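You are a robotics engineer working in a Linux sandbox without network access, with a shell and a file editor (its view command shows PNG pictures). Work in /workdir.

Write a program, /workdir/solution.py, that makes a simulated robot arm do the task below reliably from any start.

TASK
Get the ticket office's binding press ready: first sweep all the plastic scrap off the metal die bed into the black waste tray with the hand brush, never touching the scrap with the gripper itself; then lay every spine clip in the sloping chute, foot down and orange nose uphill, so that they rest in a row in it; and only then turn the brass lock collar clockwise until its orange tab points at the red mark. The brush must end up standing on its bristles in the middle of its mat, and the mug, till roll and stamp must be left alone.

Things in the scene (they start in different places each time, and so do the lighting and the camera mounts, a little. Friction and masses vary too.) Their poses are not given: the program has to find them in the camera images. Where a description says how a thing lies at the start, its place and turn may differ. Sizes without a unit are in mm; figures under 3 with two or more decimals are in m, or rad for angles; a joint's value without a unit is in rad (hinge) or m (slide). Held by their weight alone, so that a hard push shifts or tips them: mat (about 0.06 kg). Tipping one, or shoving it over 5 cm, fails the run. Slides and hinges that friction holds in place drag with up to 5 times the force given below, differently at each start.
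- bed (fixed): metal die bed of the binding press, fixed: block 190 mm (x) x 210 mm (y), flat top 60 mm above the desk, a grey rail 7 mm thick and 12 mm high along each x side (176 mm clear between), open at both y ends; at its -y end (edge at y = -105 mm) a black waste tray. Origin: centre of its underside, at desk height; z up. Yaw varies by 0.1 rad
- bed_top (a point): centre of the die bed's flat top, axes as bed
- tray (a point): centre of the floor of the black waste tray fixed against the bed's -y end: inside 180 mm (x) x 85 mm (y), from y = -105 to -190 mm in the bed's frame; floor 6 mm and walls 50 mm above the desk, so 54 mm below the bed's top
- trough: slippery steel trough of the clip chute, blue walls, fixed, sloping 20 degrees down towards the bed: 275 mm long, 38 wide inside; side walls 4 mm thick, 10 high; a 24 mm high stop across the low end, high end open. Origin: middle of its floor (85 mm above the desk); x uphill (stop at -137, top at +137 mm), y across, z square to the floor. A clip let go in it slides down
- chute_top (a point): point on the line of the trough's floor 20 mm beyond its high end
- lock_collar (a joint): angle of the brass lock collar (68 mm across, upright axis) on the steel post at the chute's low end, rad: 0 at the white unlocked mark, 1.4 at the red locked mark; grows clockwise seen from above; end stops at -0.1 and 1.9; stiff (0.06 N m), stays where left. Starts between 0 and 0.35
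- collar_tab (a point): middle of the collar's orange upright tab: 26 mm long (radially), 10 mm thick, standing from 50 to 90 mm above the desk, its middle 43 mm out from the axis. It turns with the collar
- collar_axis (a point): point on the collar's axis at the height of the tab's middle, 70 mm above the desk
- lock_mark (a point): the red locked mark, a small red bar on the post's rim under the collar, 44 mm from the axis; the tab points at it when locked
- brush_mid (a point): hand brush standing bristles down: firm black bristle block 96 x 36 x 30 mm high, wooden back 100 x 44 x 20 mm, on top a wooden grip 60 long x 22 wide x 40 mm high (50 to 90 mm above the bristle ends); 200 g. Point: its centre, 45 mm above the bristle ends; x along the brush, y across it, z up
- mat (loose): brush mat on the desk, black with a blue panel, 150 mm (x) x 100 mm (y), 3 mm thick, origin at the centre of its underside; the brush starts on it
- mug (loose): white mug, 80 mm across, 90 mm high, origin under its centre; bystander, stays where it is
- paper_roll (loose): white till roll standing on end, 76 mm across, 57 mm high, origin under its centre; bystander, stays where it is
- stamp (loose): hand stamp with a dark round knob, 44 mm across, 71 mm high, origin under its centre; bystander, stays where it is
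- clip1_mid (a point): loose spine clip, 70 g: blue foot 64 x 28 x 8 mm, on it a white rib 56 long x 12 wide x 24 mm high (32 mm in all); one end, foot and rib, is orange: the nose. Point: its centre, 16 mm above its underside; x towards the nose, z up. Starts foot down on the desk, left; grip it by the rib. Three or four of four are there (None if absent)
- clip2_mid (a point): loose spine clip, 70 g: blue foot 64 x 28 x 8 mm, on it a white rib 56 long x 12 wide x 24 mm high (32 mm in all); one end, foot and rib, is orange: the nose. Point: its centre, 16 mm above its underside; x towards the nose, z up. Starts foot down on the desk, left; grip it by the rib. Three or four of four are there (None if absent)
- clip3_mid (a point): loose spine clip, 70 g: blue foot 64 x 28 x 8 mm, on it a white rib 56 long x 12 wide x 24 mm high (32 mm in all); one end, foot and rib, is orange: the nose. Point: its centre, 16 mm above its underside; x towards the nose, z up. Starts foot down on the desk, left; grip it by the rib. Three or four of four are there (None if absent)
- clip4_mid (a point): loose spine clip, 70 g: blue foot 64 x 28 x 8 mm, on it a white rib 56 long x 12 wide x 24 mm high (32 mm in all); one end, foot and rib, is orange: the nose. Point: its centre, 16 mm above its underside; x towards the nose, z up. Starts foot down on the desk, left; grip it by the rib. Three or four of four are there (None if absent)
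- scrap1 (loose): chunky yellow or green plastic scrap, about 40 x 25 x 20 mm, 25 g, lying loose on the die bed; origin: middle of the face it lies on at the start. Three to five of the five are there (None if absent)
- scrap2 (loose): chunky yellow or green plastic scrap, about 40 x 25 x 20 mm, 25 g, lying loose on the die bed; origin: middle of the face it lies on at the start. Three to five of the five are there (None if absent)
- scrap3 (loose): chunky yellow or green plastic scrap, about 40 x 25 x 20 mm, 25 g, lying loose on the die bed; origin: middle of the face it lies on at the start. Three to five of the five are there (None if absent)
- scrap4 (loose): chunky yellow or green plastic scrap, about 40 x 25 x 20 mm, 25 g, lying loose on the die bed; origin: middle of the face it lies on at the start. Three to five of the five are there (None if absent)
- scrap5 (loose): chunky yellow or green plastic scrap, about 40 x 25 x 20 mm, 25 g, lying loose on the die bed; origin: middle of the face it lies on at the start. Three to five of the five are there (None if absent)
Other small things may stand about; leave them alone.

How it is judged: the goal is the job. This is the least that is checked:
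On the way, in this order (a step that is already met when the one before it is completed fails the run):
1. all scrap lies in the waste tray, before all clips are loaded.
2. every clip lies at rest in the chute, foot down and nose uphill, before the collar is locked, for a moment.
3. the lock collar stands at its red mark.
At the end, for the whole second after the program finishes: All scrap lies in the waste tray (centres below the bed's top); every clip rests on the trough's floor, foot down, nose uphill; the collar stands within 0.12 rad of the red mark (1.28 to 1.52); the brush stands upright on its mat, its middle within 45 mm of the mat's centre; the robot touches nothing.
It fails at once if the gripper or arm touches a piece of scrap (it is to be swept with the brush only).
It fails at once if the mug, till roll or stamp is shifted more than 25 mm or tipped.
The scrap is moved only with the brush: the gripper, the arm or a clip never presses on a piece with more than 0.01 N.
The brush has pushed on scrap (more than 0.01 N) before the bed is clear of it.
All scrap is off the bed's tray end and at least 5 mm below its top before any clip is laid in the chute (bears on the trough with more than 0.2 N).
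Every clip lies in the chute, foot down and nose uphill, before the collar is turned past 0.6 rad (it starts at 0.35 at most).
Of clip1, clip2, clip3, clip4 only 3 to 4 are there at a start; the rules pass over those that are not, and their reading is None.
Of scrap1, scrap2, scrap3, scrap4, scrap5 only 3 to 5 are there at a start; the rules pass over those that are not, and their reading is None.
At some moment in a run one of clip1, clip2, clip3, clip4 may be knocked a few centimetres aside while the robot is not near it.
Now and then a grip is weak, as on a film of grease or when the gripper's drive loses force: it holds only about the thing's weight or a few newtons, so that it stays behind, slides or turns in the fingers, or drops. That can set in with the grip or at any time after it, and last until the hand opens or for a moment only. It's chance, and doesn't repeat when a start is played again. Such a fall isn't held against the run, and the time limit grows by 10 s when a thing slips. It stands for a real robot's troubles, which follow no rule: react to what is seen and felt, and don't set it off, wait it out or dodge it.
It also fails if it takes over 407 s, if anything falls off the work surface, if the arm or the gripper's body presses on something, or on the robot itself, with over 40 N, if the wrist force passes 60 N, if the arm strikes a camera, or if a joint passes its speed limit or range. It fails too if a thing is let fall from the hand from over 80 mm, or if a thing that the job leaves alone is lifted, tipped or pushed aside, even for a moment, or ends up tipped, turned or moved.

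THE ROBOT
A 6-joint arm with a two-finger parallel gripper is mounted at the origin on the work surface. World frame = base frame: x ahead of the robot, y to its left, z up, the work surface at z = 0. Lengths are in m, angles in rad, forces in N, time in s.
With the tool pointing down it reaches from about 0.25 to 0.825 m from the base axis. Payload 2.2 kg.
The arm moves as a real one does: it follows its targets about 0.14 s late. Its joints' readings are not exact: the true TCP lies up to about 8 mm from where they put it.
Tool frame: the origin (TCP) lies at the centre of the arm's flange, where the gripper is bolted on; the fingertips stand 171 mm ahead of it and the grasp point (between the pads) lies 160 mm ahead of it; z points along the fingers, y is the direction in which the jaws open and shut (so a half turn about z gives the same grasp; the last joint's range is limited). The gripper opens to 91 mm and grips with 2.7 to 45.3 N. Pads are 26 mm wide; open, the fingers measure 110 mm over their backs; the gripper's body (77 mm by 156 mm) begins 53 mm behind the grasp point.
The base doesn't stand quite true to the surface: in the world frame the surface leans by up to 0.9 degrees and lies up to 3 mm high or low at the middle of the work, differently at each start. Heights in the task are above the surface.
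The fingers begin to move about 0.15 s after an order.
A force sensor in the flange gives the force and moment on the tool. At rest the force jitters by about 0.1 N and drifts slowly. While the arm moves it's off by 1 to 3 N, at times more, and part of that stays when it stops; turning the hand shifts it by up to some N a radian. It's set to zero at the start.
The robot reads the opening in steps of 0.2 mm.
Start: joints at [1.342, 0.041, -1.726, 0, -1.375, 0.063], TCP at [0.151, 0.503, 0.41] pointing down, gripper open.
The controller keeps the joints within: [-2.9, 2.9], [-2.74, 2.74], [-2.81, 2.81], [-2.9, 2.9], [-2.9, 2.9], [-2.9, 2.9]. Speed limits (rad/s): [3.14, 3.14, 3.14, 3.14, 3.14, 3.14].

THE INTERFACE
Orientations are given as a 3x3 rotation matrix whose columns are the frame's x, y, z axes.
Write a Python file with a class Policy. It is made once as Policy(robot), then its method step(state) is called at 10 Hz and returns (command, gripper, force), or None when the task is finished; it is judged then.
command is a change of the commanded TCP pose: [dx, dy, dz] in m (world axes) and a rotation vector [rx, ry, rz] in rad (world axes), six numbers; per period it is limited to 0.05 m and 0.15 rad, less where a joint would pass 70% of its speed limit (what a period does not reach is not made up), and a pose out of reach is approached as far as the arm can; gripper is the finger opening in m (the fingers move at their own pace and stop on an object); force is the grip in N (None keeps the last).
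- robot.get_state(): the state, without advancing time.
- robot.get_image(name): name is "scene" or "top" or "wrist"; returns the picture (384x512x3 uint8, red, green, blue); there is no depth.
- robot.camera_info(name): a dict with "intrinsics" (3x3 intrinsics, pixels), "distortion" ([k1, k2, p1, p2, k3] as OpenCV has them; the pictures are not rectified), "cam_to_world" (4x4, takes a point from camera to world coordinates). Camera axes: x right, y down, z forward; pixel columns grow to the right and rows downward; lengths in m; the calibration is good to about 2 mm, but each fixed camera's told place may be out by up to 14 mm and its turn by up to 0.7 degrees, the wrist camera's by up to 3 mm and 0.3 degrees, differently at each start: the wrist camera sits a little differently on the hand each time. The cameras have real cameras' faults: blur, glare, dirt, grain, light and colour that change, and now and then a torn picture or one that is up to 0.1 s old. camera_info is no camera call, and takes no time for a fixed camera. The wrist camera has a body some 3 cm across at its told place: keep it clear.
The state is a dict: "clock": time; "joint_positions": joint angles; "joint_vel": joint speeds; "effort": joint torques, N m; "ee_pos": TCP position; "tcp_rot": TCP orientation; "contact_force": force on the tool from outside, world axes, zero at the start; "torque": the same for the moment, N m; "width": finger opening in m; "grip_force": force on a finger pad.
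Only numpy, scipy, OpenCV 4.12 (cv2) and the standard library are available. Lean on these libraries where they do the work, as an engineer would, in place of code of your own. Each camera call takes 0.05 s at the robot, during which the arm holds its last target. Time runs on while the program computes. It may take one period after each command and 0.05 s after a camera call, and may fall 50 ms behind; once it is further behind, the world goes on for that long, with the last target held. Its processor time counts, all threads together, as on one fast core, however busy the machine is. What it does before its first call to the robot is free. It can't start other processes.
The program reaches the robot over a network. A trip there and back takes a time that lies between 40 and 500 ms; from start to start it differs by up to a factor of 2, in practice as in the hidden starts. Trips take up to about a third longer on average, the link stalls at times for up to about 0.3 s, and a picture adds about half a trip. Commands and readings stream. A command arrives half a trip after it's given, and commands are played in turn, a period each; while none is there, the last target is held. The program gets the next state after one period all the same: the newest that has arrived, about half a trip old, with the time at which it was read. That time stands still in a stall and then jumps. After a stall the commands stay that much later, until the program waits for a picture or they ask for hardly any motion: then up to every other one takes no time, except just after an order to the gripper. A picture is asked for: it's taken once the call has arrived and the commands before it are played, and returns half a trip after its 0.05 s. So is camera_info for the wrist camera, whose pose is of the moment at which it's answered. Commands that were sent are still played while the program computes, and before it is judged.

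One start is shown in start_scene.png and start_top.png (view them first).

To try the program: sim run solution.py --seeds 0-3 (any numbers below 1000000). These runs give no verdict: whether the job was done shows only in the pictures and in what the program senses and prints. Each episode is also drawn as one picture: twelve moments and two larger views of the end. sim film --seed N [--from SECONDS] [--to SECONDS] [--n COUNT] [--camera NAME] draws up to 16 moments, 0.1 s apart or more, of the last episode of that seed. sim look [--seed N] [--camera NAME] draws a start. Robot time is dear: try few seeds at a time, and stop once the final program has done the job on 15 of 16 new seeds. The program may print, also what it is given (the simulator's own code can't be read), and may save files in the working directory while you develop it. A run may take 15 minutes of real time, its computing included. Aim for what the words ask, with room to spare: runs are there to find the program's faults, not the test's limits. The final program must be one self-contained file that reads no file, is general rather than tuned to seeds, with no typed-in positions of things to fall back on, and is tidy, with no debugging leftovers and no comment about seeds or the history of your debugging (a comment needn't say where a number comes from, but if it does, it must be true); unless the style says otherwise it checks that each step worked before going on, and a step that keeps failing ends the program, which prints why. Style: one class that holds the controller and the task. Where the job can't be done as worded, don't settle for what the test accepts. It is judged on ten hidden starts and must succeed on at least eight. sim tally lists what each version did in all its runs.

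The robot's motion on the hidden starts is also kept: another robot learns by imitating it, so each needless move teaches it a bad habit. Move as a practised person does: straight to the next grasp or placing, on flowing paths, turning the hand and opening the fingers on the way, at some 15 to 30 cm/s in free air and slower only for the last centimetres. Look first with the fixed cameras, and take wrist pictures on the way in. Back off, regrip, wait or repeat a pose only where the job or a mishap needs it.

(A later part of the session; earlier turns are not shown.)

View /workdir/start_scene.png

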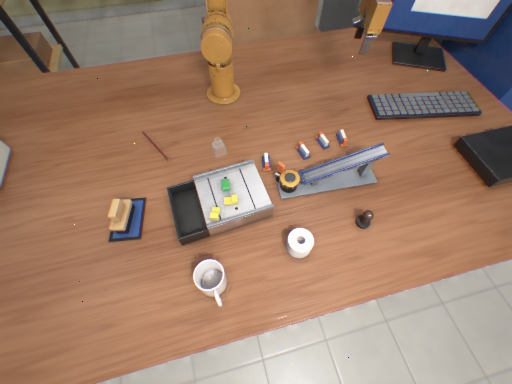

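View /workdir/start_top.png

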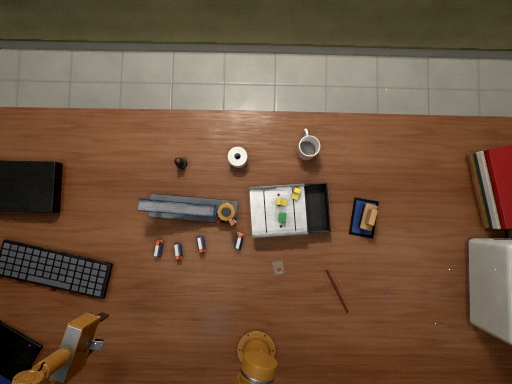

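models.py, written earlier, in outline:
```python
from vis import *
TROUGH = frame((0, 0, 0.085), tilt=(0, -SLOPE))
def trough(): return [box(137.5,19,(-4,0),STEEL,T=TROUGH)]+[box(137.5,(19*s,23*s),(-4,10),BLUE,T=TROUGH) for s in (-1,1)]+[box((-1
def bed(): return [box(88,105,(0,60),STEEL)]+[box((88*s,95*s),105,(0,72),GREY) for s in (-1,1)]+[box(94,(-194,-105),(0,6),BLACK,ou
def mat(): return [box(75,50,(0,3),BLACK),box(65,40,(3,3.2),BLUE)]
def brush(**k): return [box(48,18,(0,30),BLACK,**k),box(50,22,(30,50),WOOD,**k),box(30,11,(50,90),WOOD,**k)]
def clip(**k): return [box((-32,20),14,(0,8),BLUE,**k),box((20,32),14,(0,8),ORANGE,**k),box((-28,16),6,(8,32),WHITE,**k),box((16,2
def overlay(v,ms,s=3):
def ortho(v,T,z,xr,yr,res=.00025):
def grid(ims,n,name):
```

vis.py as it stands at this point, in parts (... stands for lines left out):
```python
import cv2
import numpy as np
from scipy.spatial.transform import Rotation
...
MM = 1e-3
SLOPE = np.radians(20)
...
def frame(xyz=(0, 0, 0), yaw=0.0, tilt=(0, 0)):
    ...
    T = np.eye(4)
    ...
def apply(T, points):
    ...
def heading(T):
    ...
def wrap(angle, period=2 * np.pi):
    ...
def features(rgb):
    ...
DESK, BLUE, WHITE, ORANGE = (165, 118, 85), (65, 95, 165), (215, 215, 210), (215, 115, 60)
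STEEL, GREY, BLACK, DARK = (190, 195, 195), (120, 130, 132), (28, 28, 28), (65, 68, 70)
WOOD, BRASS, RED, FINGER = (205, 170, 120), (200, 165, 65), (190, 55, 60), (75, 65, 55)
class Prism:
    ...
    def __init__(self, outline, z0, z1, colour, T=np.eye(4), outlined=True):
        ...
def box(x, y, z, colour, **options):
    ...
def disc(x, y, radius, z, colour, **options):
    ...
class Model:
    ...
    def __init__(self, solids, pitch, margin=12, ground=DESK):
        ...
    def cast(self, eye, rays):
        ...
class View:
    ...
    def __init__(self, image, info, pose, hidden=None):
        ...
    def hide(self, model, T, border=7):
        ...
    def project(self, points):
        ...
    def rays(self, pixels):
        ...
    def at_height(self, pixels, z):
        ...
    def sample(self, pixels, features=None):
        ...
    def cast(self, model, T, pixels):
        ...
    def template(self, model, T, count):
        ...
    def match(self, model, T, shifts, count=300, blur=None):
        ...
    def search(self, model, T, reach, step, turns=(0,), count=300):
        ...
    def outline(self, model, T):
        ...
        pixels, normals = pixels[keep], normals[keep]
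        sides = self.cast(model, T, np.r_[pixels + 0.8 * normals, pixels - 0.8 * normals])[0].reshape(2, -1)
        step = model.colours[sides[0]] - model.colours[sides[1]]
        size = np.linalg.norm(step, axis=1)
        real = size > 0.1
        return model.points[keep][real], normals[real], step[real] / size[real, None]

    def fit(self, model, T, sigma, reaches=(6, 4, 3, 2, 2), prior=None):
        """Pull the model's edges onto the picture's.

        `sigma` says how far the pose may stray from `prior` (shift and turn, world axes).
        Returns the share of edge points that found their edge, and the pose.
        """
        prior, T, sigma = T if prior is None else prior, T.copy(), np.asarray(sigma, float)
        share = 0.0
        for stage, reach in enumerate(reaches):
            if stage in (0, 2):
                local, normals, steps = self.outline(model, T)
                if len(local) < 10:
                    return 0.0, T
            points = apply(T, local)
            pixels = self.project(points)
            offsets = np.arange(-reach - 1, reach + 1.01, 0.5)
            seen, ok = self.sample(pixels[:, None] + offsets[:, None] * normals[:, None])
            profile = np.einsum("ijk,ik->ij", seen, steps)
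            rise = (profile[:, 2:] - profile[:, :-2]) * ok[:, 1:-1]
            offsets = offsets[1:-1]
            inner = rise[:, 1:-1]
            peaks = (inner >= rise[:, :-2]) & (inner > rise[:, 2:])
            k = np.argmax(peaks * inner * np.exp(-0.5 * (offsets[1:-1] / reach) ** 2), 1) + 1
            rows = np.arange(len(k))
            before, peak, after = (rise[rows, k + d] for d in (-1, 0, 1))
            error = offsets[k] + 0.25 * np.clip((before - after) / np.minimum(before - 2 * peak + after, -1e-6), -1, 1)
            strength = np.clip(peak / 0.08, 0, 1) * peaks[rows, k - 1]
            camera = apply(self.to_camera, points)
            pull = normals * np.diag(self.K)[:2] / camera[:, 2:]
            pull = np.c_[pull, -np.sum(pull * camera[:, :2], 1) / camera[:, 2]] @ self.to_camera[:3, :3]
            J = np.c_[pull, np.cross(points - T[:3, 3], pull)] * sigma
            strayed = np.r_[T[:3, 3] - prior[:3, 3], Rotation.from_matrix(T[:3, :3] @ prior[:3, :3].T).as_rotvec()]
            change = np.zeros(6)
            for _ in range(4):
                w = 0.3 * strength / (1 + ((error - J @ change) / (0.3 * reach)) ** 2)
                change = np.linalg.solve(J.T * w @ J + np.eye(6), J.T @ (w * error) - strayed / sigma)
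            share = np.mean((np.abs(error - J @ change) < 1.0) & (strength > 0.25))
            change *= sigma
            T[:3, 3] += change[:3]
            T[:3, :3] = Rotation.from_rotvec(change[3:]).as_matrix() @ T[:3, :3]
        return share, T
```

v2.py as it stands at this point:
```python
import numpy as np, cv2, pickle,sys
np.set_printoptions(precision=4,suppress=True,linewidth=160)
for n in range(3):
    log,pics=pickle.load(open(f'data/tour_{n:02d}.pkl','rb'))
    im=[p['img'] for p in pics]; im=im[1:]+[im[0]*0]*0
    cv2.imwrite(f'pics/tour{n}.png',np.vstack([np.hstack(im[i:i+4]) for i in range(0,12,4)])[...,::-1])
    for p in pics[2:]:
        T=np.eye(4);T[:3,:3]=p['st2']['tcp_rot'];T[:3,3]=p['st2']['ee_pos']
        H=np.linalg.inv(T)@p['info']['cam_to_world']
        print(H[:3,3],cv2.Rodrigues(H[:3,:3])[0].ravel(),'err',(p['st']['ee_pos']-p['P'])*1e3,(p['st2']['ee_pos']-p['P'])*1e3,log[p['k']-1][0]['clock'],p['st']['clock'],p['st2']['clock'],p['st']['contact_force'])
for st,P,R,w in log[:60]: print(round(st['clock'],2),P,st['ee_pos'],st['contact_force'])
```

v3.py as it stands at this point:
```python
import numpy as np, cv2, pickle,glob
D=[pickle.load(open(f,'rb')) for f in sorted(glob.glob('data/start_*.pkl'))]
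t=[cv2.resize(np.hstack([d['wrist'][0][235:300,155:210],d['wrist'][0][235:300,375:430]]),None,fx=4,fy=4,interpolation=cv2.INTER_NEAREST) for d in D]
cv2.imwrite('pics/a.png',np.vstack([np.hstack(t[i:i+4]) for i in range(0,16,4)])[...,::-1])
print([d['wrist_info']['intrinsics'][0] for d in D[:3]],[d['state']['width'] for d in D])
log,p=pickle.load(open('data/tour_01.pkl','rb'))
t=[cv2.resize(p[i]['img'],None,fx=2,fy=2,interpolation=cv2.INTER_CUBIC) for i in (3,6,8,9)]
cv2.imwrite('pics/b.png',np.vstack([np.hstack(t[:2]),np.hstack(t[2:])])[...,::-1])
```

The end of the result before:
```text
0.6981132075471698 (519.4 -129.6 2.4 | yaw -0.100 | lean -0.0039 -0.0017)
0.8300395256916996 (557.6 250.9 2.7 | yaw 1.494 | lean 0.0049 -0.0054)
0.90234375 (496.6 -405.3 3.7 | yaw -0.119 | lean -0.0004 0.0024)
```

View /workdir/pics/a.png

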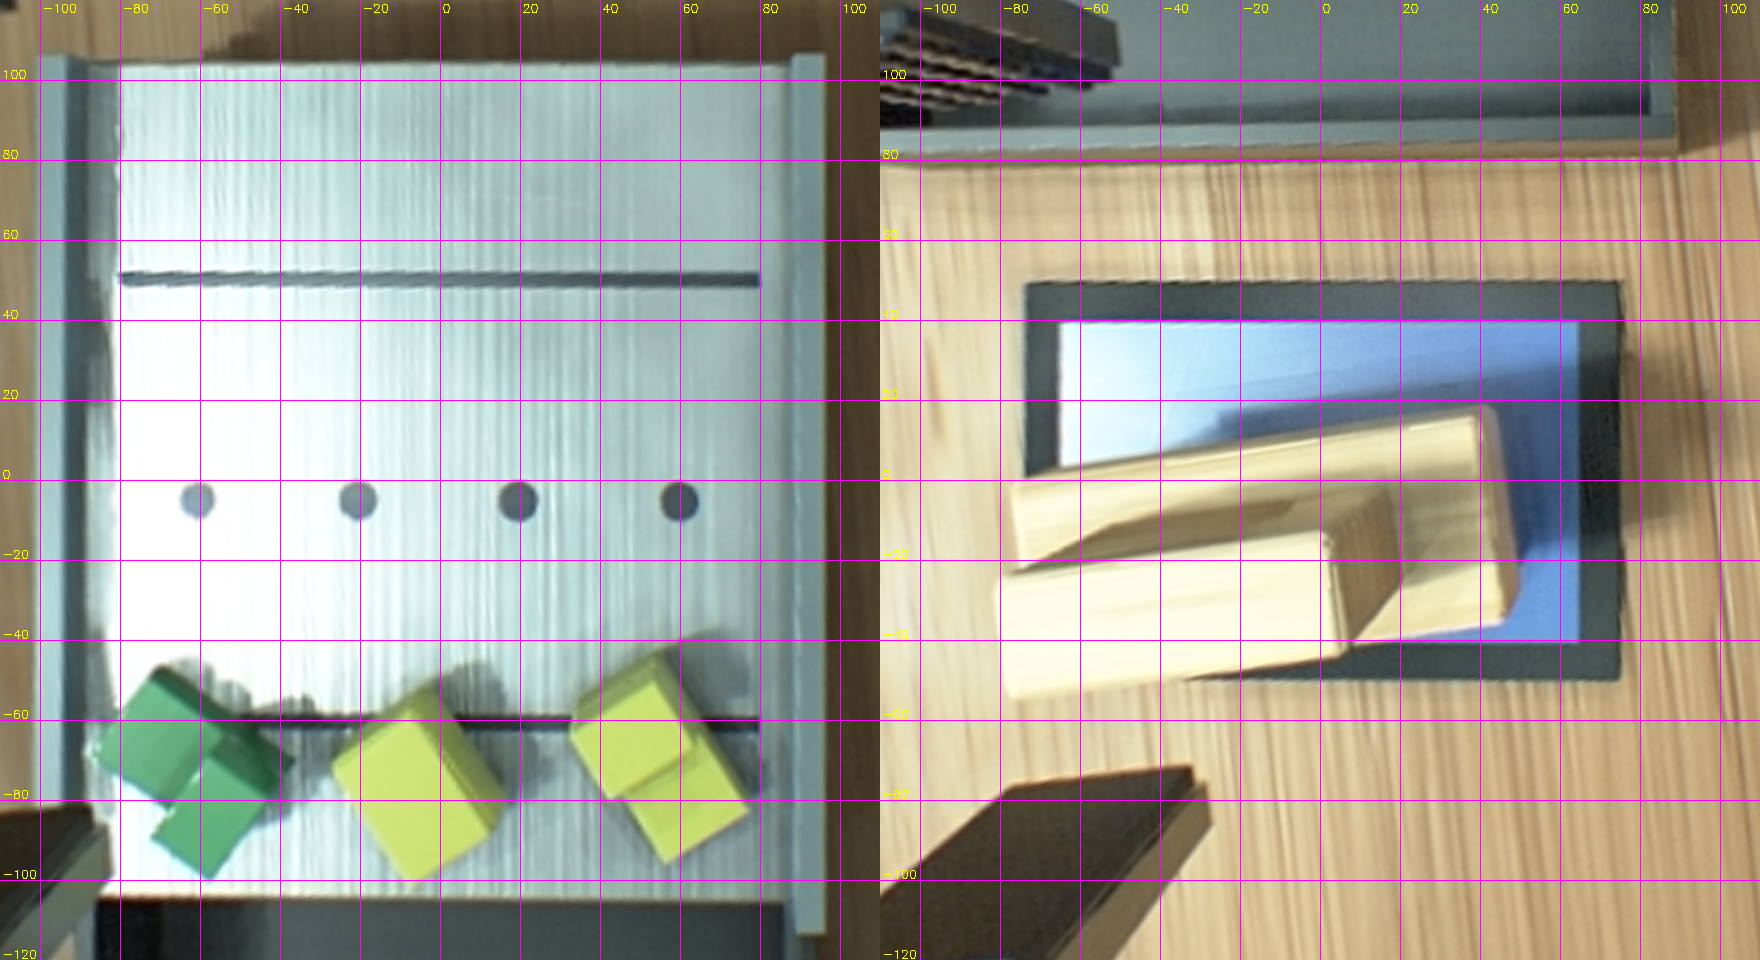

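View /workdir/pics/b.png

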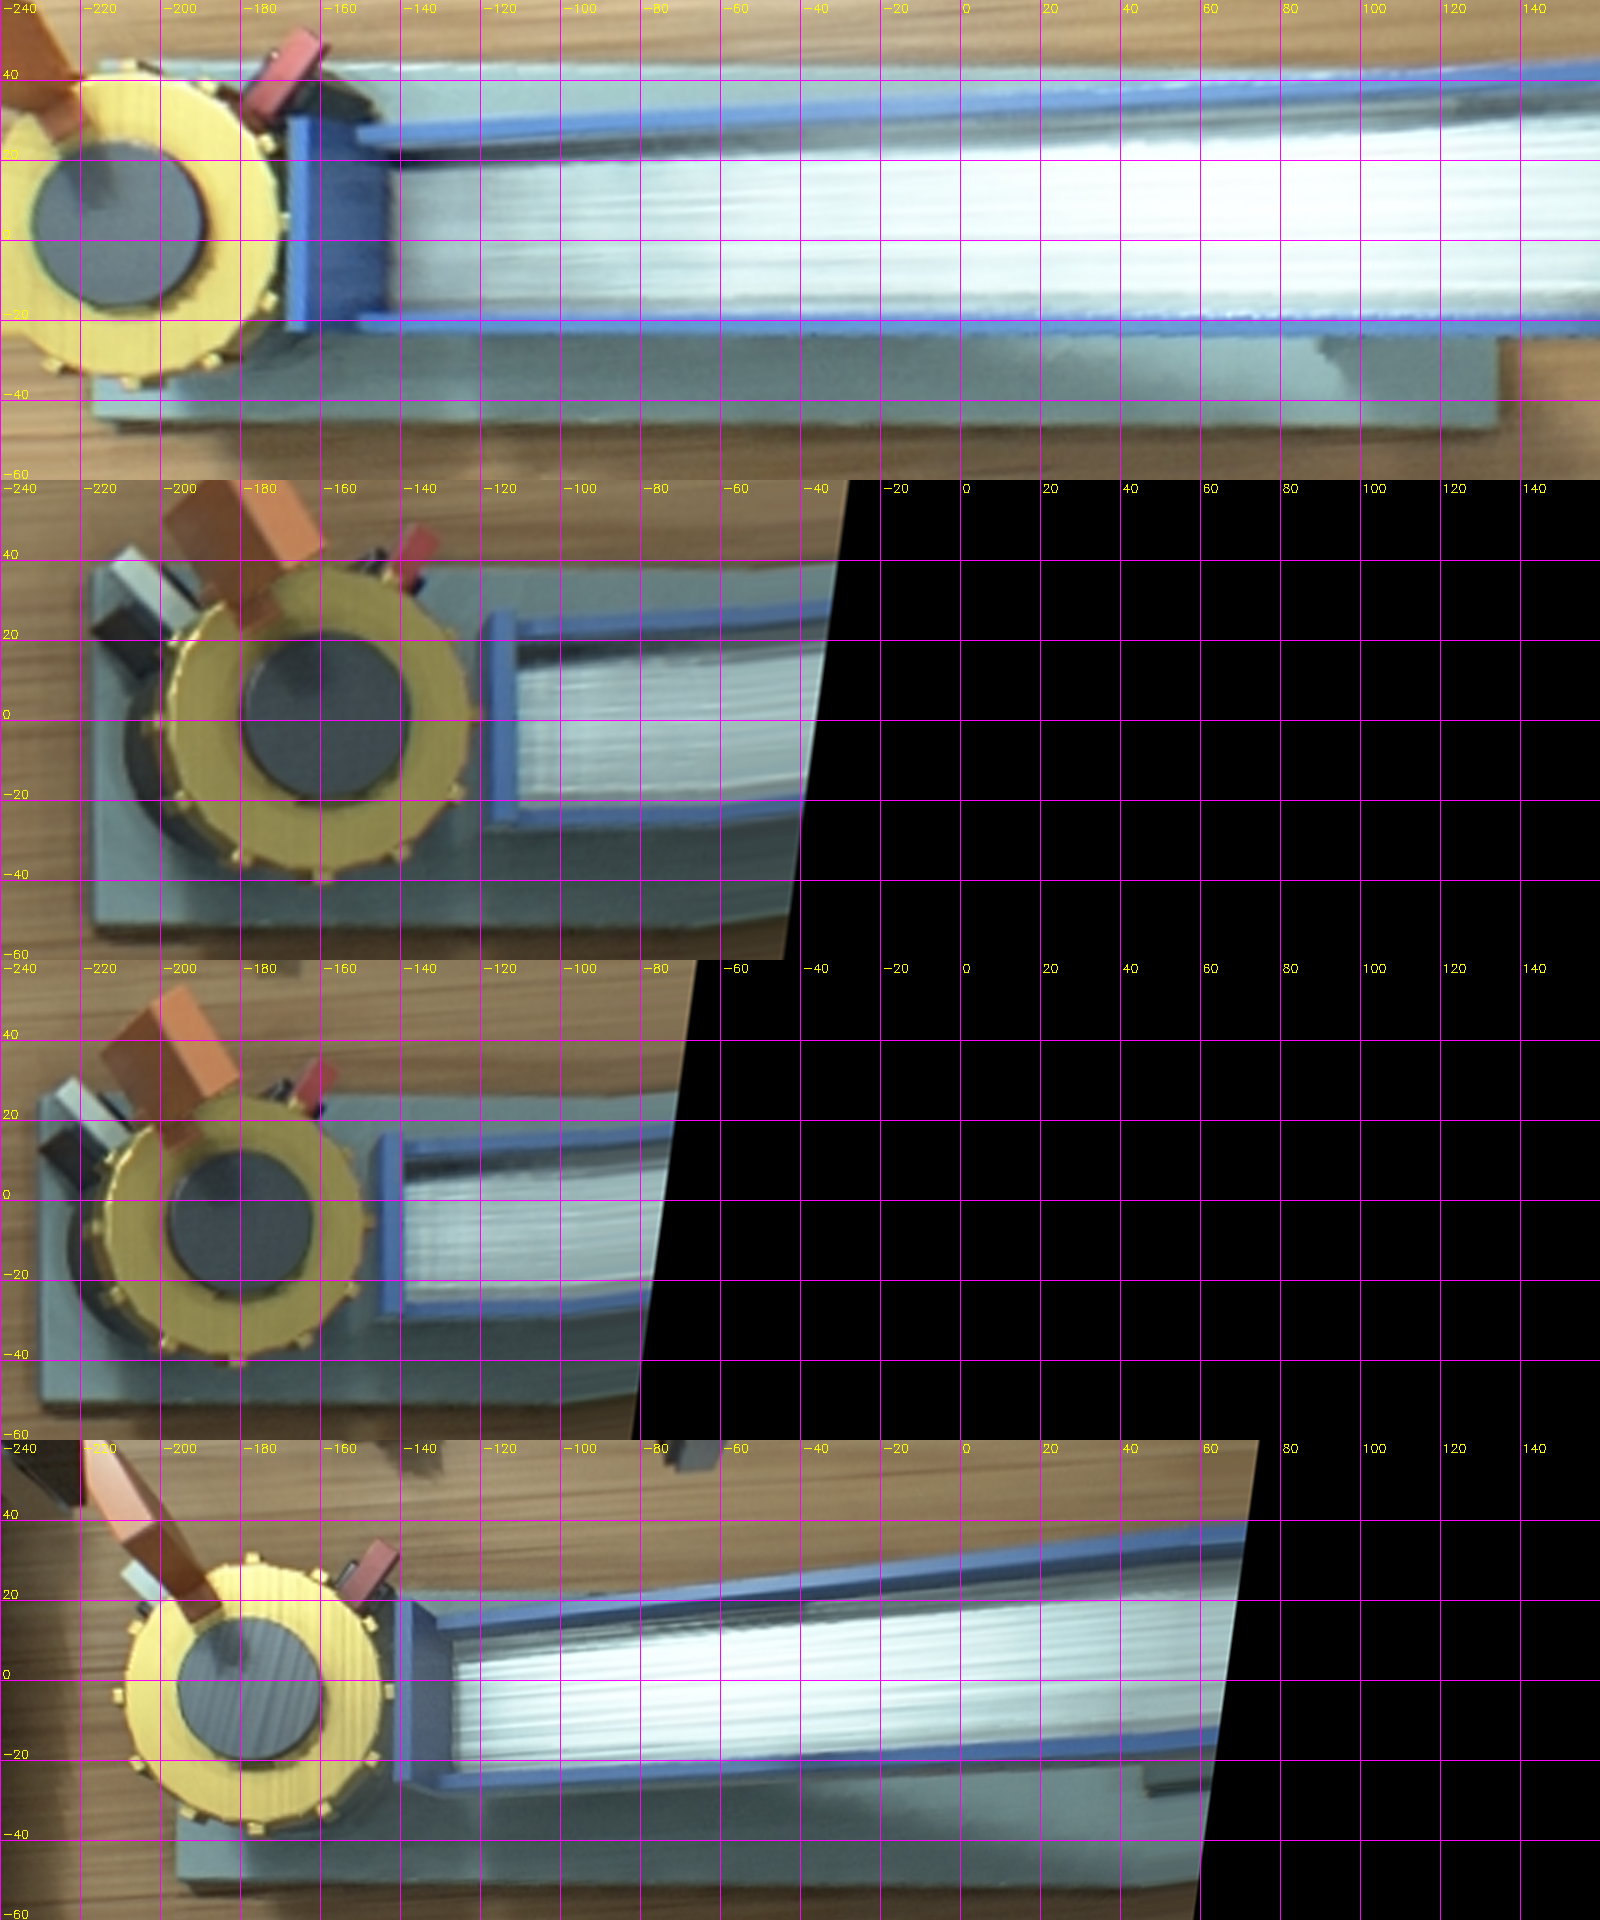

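```bash
cd /workdir; python3 - <<'E'
s=open('vis.py').read()
s=s.replace("            change *= sigma\n","            self.dbg = np.mean(strength*np.exp(-0.5*((error - J @ change)/0.7)**2))\n            change *= sigma\n").replace("reaches=(6, 4, 3, 2, 2)","reaches=(9, 6, 4, 3, 2, 2)").replace("if stage in (0, 2):","if stage in (0, 3):")
open('vis.py','w').write(s)
E
cat >> models.py <<'E'
def chute(P):
    return [box(137.5,19,(-P['ft'],0),STEEL,T=TROUGH)]+[box(137.5,(19*s,23*s),(-P['ft'],10),BLUE,T=TROUGH) for s in (-1,1)]+[box((-137.5-P['st'],-137.5),23,(-P['ft'],24),BLUE,T=TROUGH),
      box((P['p0'],P['p1']),P['pw'],(0,P['ph']),GREY),disc(P['cx'],0,33,(6,48),DARK,outlined=False),disc(P['cx'],0,P['cr'],(P['cz']-14,P['cz']),BRASS),disc(P['cx'],0,P['kr'],(P['cz'],P['kz']),DARK)]
PC=dict(ft=4,st=5,p0=-217,p1=134,pw=45,ph=6,cx=-178,cr=33,cz=62,kr=18,kz=65)
def bed2(): return bed()+[box(80,(y-2,y+2),(60,60.1),DARK) for y in (50,-60)]+[box((x-4.5,x+4.5),(-9.5,-.5),(60,60.1),DARK) for x in (-60,-20,20,60)]
def fingers(w,P):
    h=w*500
    return [b for s in (-1,1) for b in (box(P['fx'],(s*(h+P['pt']),s*(h+P['fb'])),(107,171),FINGER),box(P['px'],(s*(h+P['p0']),s*(h+P['pt'])),(135,P['pz']),FINGER))]
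PF=dict(fx=13,pt=3,fb=9.5,px=12,pz=170,p0=0)
E
cat > t3.py <<'E'
from models import *
import pickle,time,glob
S=[.02,.02,.008,.01,.01,.1]
CH=Model(chute(PC),4); BED=Model(bed2(),6); L=[];ims=[]
for n in range(3):
    log,pics=pickle.load(open(f'data/tour_{n:02d}.pkl','rb'))
    V=[View(p['img'],p['info'],p['info']['cam_to_world']) for p in pics]
    for v in V[2:]: v.valid[245:,:]=0
    s,C=V[0].search(CH,frame((.55,.25,0),np.pi/2),.15,.008,(-.1,0,.1)); print(s,show(C))
    s,B=V[0].search(BED,frame((.55,-.05,0)),.15,.008,(-.1,0,.1)); print(s,show(B))
    for i in (3,4,8,10,11):
        s,T=V[i].search(CH,C,.03,.003,np.arange(-.08,.09,.02)); sh,T=V[i].fit(CH,T,S); print(' ch',i,round(s,2),round(sh,2),show(T))
        if i==3: C=T
        L.append((V[i],T))
    for i in (4,5,7):
        s,T=V[i].search(BED,B,.03,.003,np.arange(-.08,.09,.02)); sh,T=V[i].fit(BED,T,S); print(' bed',i,round(s,2),round(sh,2),show(T))
        if i==4: B=T
def tune(P,mk,L,S,steps):
    def ev(P):
        m=mk(P); o=[]
        for v,T in L: v.fit(m,T,S,(3,2,2)); o.append(v.dbg)
        return np.mean(o)
    best=ev(P)
    for d in steps:
        for k in P:
            for sg in (1,-1):
                while True:
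                    Q=dict(P);Q[k]+=sg*d;e=ev(Q)
                    if e>best: best=e;P=Q
                    else: break
        m=mk(P); L[:]=[(v,v.fit(m,T,S)[1]) for v,T in L]
        best=ev(P);print(best,P)
    return P
P=tune(PC,lambda P:Model(chute(P),4),L,S,(2,1,1,.5))
for v,T in L: print(show(T))
grid([overlay(v,[(Model(chute(P),3),T)],2) for v,T in [L[i] for i in (0,7,12,13)]],2,'a')
D=[pickle.load(open(f,'rb')) for f in sorted(glob.glob('data/start_*.pkl'))]
L=[];F=Model(fingers(.0914,PF),2);SF=[.003]*3+[1e-5]*3
for d in D:
    T=np.eye(4);T[:3,:3]=d['state']['tcp_rot'];T[:3,3]=d['state']['ee_pos']
    v=View(d['wrist'][0],d['wrist_info'],np.linalg.inv(T)@d['wrist_info']['cam_to_world']); v.valid[335:]=0
    sh,T=v.fit(F,np.eye(4),SF); L.append((v,T))
P=tune(PF,lambda P:Model(fingers(.0914,P),2),L,SF,(1,.5,.25))
F=Model(fingers(.0914,P),2)
for v,T in L: print(show(T),v.fit(F,np.eye(4),SF)[0],show(v.fit(F,np.eye(4),SF)[1]))
print(np.mean([T[:3,3] for v,T in L],0))
grid([overlay(v,[(F,T)],4)[900:1500,400:] for v,T in L[:3]],1,'b')
E
python3 t3.py
```

View /workdir/pics/a.png

View /workdir/pics/b.png

```text
0.6268026 (566.0 306.0 0.0 | yaw 1.571 | lean 0.0000 0.0000)
0.8056983 (526.0 -74.0 0.0 | yaw -0.100 | lean 0.0000 0.0000)
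 ch 3 0.75 0.75 (559.3 309.6 13.7 | yaw 1.611 | lean -0.0009 -0.0093)
 ch 4 0.16 0.52 (564.7 303.2 14.4 | yaw 1.611 | lean -0.0009 -0.0083)
 ch 8 0.59 0.63 (561.6 308.0 13.8 | yaw 1.613 | lean -0.0037 -0.0162)
 ch 10 0.54 0.76 (561.2 309.7 14.1 | yaw 1.612 | lean 0.0027 -0.0110)
 ch 11 0.71 0.69 (558.5 310.3 11.3 | yaw 1.588 | lean -0.0065 -0.0182)
 bed 4 0.78 0.69 (527.1 -78.6 9.2 | yaw -0.101 | lean -0.0008 -0.0058)
 bed 5 0.78 0.7 (526.3 -79.4 10.5 | yaw -0.100 | lean -0.0017 -0.0038)
 bed 7 0.79 0.73 (524.6 -79.1 8.0 | yaw -0.103 | lean 0.0000 -0.0073)
0.7163842 (606.0 226.0 0.0 | yaw 1.571 | lean 0.0000 0.0000)
0.8165332 (582.0 -130.0 0.0 | yaw 0.100 | lean 0.0000 0.0000)
 ch 3 0.75 0.75 (618.5 211.2 5.2 | yaw 1.547 | lean 0.0210 -0.0005)
 ch 4 0.41 0.68 (623.9 211.0 4.0 | yaw 1.545 | lean 0.0270 -0.0138)
 ch 8 0.84 0.81 (621.4 211.3 8.5 | yaw 1.546 | lean 0.0116 -0.0026)
 ch 10 0.82 0.69 (618.8 209.2 5.5 | yaw 1.549 | lean 0.0126 -0.0048)
 ch 11 0.76 0.78 (616.8 209.3 6.2 | yaw 1.542 | lean 0.0138 -0.0014)
 bed 4 0.71 0.75 (597.4 -140.4 7.6 | yaw 0.085 | lean 0.0014 -0.0011)
 bed 5 0.74 0.66 (596.4 -141.2 7.2 | yaw 0.084 | lean 0.0024 0.0009)
 bed 7 0.35 0.61 (569.3 -143.4 6.4 | yaw 0.086 | lean 0.0021 0.0058)
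0.7338787 (542.0 250.0 0.0 | yaw 1.471 | lean 0.0000 0.0000)
0.72893363 (502.0 -130.0 0.0 | yaw -0.100 | lean 0.0000 0.0000)
 ch 3 0.8 0.83 (558.8 250.9 3.3 | yaw 1.489 | lean -0.0084 -0.0081)
 ch 4 0.46 0.66 (564.7 248.2 6.0 | yaw 1.491 | lean -0.0126 -0.0157)
 ch 8 0.81 0.76 (562.2 251.4 4.8 | yaw 1.486 | lean -0.0089 -0.0135)
 ch 10 0.83 0.7 (563.4 250.8 1.3 | yaw 1.500 | lean -0.0063 -0.0008)
 ch 11 0.78 0.78 (557.8 250.1 2.4 | yaw 1.481 | lean -0.0061 -0.0134)
 bed 4 0.73 0.75 (519.4 -129.6 2.9 | yaw -0.102 | lean -0.0053 0.0004)
 bed 5 0.69 0.63 (519.0 -128.5 0.9 | yaw -0.099 | lean -0.0054 -0.0150)
 bed 7 0.49 0.74 (517.1 -129.2 2.6 | yaw -0.104 | lean -0.0064 0.0069)
0.673323400848835 {'ft': 2, 'st': 7, 'p0': -213, 'p1': 134, 'pw': 45, 'ph': 6, 'cx': -178, 'cr': 33, 'cz': 62, 'kr': 18, 'kz': 63}
0.687851941984199 {'ft': 1, 'st': 7, 'p0': -213, 'p1': 134, 'pw': 45, 'ph': 6, 'cx': -177, 'cr': 33, 'cz': 61, 'kr': 18, 'kz': 62}
0.7084420931347352 {'ft': 1, 'st': 6, 'p0': -213, 'p1': 134, 'pw': 45, 'ph': 6, 'cx': -177, 'cr': 31, 'cz': 61, 'kr': 18, 'kz': 61}
0.7137991969571441 {'ft': 1, 'st': 5.5, 'p0': -213.5, 'p1': 134.5, 'pw': 45, 'ph': 6, 'cx': -177, 'cr': 31.5, 'cz': 61, 'kr': 18, 'kz': 61}
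(559.4 308.8 14.5 | yaw 1.610 | lean -0.0013 -0.0072)
(564.2 304.4 16.0 | yaw 1.613 | lean -0.0021 -0.0163)
(561.9 307.8 13.5 | yaw 1.611 | lean -0.0074 -0.0117)
(561.2 310.0 14.3 | yaw 1.612 | lean 0.0029 -0.0129)
(558.6 309.0 11.7 | yaw 1.586 | lean -0.0044 -0.0262)
(618.4 210.3 2.6 | yaw 1.547 | lean 0.0266 0.0176)
(623.7 206.7 12.1 | yaw 1.547 | lean 0.0125 0.0024)
(621.5 211.4 8.5 | yaw 1.546 | lean 0.0113 -0.0028)
(618.8 208.8 5.8 | yaw 1.549 | lean 0.0091 -0.0051)
(616.9 209.8 6.2 | yaw 1.542 | lean 0.0133 -0.0051)
(558.9 250.9 3.5 | yaw 1.489 | lean -0.0091 -0.0089)
(564.9 246.2 5.8 | yaw 1.489 | lean -0.0158 -0.0035)
(562.2 251.0 5.1 | yaw 1.487 | lean -0.0078 -0.0071)
(563.3 252.1 1.7 | yaw 1.496 | lean 0.0000 0.0162)
(557.8 250.0 2.3 | yaw 1.481 | lean -0.0059 -0.0130)
0.5596758167278357 {'fx': 13, 'pt': 3, 'fb': 8.5, 'px': 12, 'pz': 170, 'p0': 0}
0.5747004751823213 {'fx': 13, 'pt': 2.5, 'fb': 9.0, 'px': 12, 'pz': 170, 'p0': 0}
0.5767827950985098 {'fx': 13, 'pt': 2.25, 'fb': 9.0, 'px': 11.75, 'pz': 170, 'p0': 0}
(-0.5 0.4 -3.4 | yaw -0.000 | lean -0.0000 -0.0000) 0.6349206349206349 (-0.5 0.4 -3.3 | yaw -0.000 | lean -0.0000 -0.0000)
(-0.0 -2.4 -3.8 | yaw 0.000 | lean -0.0000 0.0000) 0.71875 (-0.1 -2.4 -3.6 | yaw 0.000 | lean -0.0000 0.0000)
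(-1.3 0.1 -3.0 | yaw 0.000 | lean -0.0000 0.0000) 0.6984126984126984 (-1.3 0.1 -2.9 | yaw 0.000 | lean -0.0000 0.0000)
(1.5 -0.2 -4.7 | yaw 0.000 | lean -0.0000 0.0000) 0.734375 (1.4 -0.2 -4.4 | yaw 0.000 | lean -0.0000 0.0000)
(1.6 -0.3 -0.7 | yaw 0.000 | lean -0.0000 0.0000) 0.7185185185185186 (1.6 -0.3 -0.6 | yaw 0.000 | lean -0.0000 0.0000)
(3.3 0.2 -2.2 | yaw 0.000 | lean -0.0000 -0.0000) 0.7132352941176471 (3.2 0.2 -2.1 | yaw 0.000 | lean -0.0000 0.0000)
(1.0 0.6 -5.1 | yaw 0.000 | lean -0.0000 0.0000) 0.752 (0.9 0.6 -4.9 | yaw 0.000 | lean -0.0000 0.0000)
(1.2 -1.2 -4.0 | yaw -0.000 | lean -0.0000 0.0000) 0.7131782945736435 (1.2 -1.1 -3.8 | yaw 0.000 | lean -0.0000 0.0000)
(0.4 -1.5 -3.6 | yaw 0.000 | lean -0.0000 0.0000) 0.7131782945736435 (0.3 -1.5 -3.3 | yaw 0.000 | lean -0.0000 0.0000)
(1.0 0.8 -3.6 | yaw 0.000 | lean -0.0000 0.0000) 0.75 (0.9 0.8 -3.4 | yaw 0.000 | lean -0.0000 0.0000)
(-0.3 -2.3 -2.3 | yaw -0.000 | lean -0.0000 -0.0000) 0.6846153846153846 (-0.3 -2.3 -2.2 | yaw -0.000 | lean -0.0000 -0.0000)
(-1.3 0.5 -2.2 | yaw 0.000 | lean -0.0000 0.0000) 0.7222222222222222 (-1.3 0.5 -2.1 | yaw 0.000 | lean -0.0000 0.0000)
(2.1 -0.8 -5.5 | yaw 0.000 | lean -0.0000 0.0000) 0.6929133858267716 (2.0 -0.7 -5.2 | yaw 0.000 | lean -0.0000 0.0000)
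(1.2 1.2 -5.2 | yaw 0.000 | lean -0.0000 0.0000) 0.75 (1.2 1.2 -4.9 | yaw 0.000 | lean -0.0000 0.0000)
(-0.1 0.3 -3.7 | yaw -0.000 | lean -0.0000 -0.0000) 0.7142857142857143 (-0.1 0.3 -3.5 | yaw 0.000 | lean -0.0000 0.0000)
(1.8 -3.2 -6.2 | yaw 0.000 | lean -0.0000 0.0000) 0.6614173228346457 (1.6 -3.2 -5.7 | yaw 0.000 | lean -0.0000 0.0000)
[ 0.00071469 -0.00048961 -0.00371052]
/workdir/vis.py:87: RuntimeWarning: invalid value encountered in divide
  tangents += [(b - a) / length] * n
```

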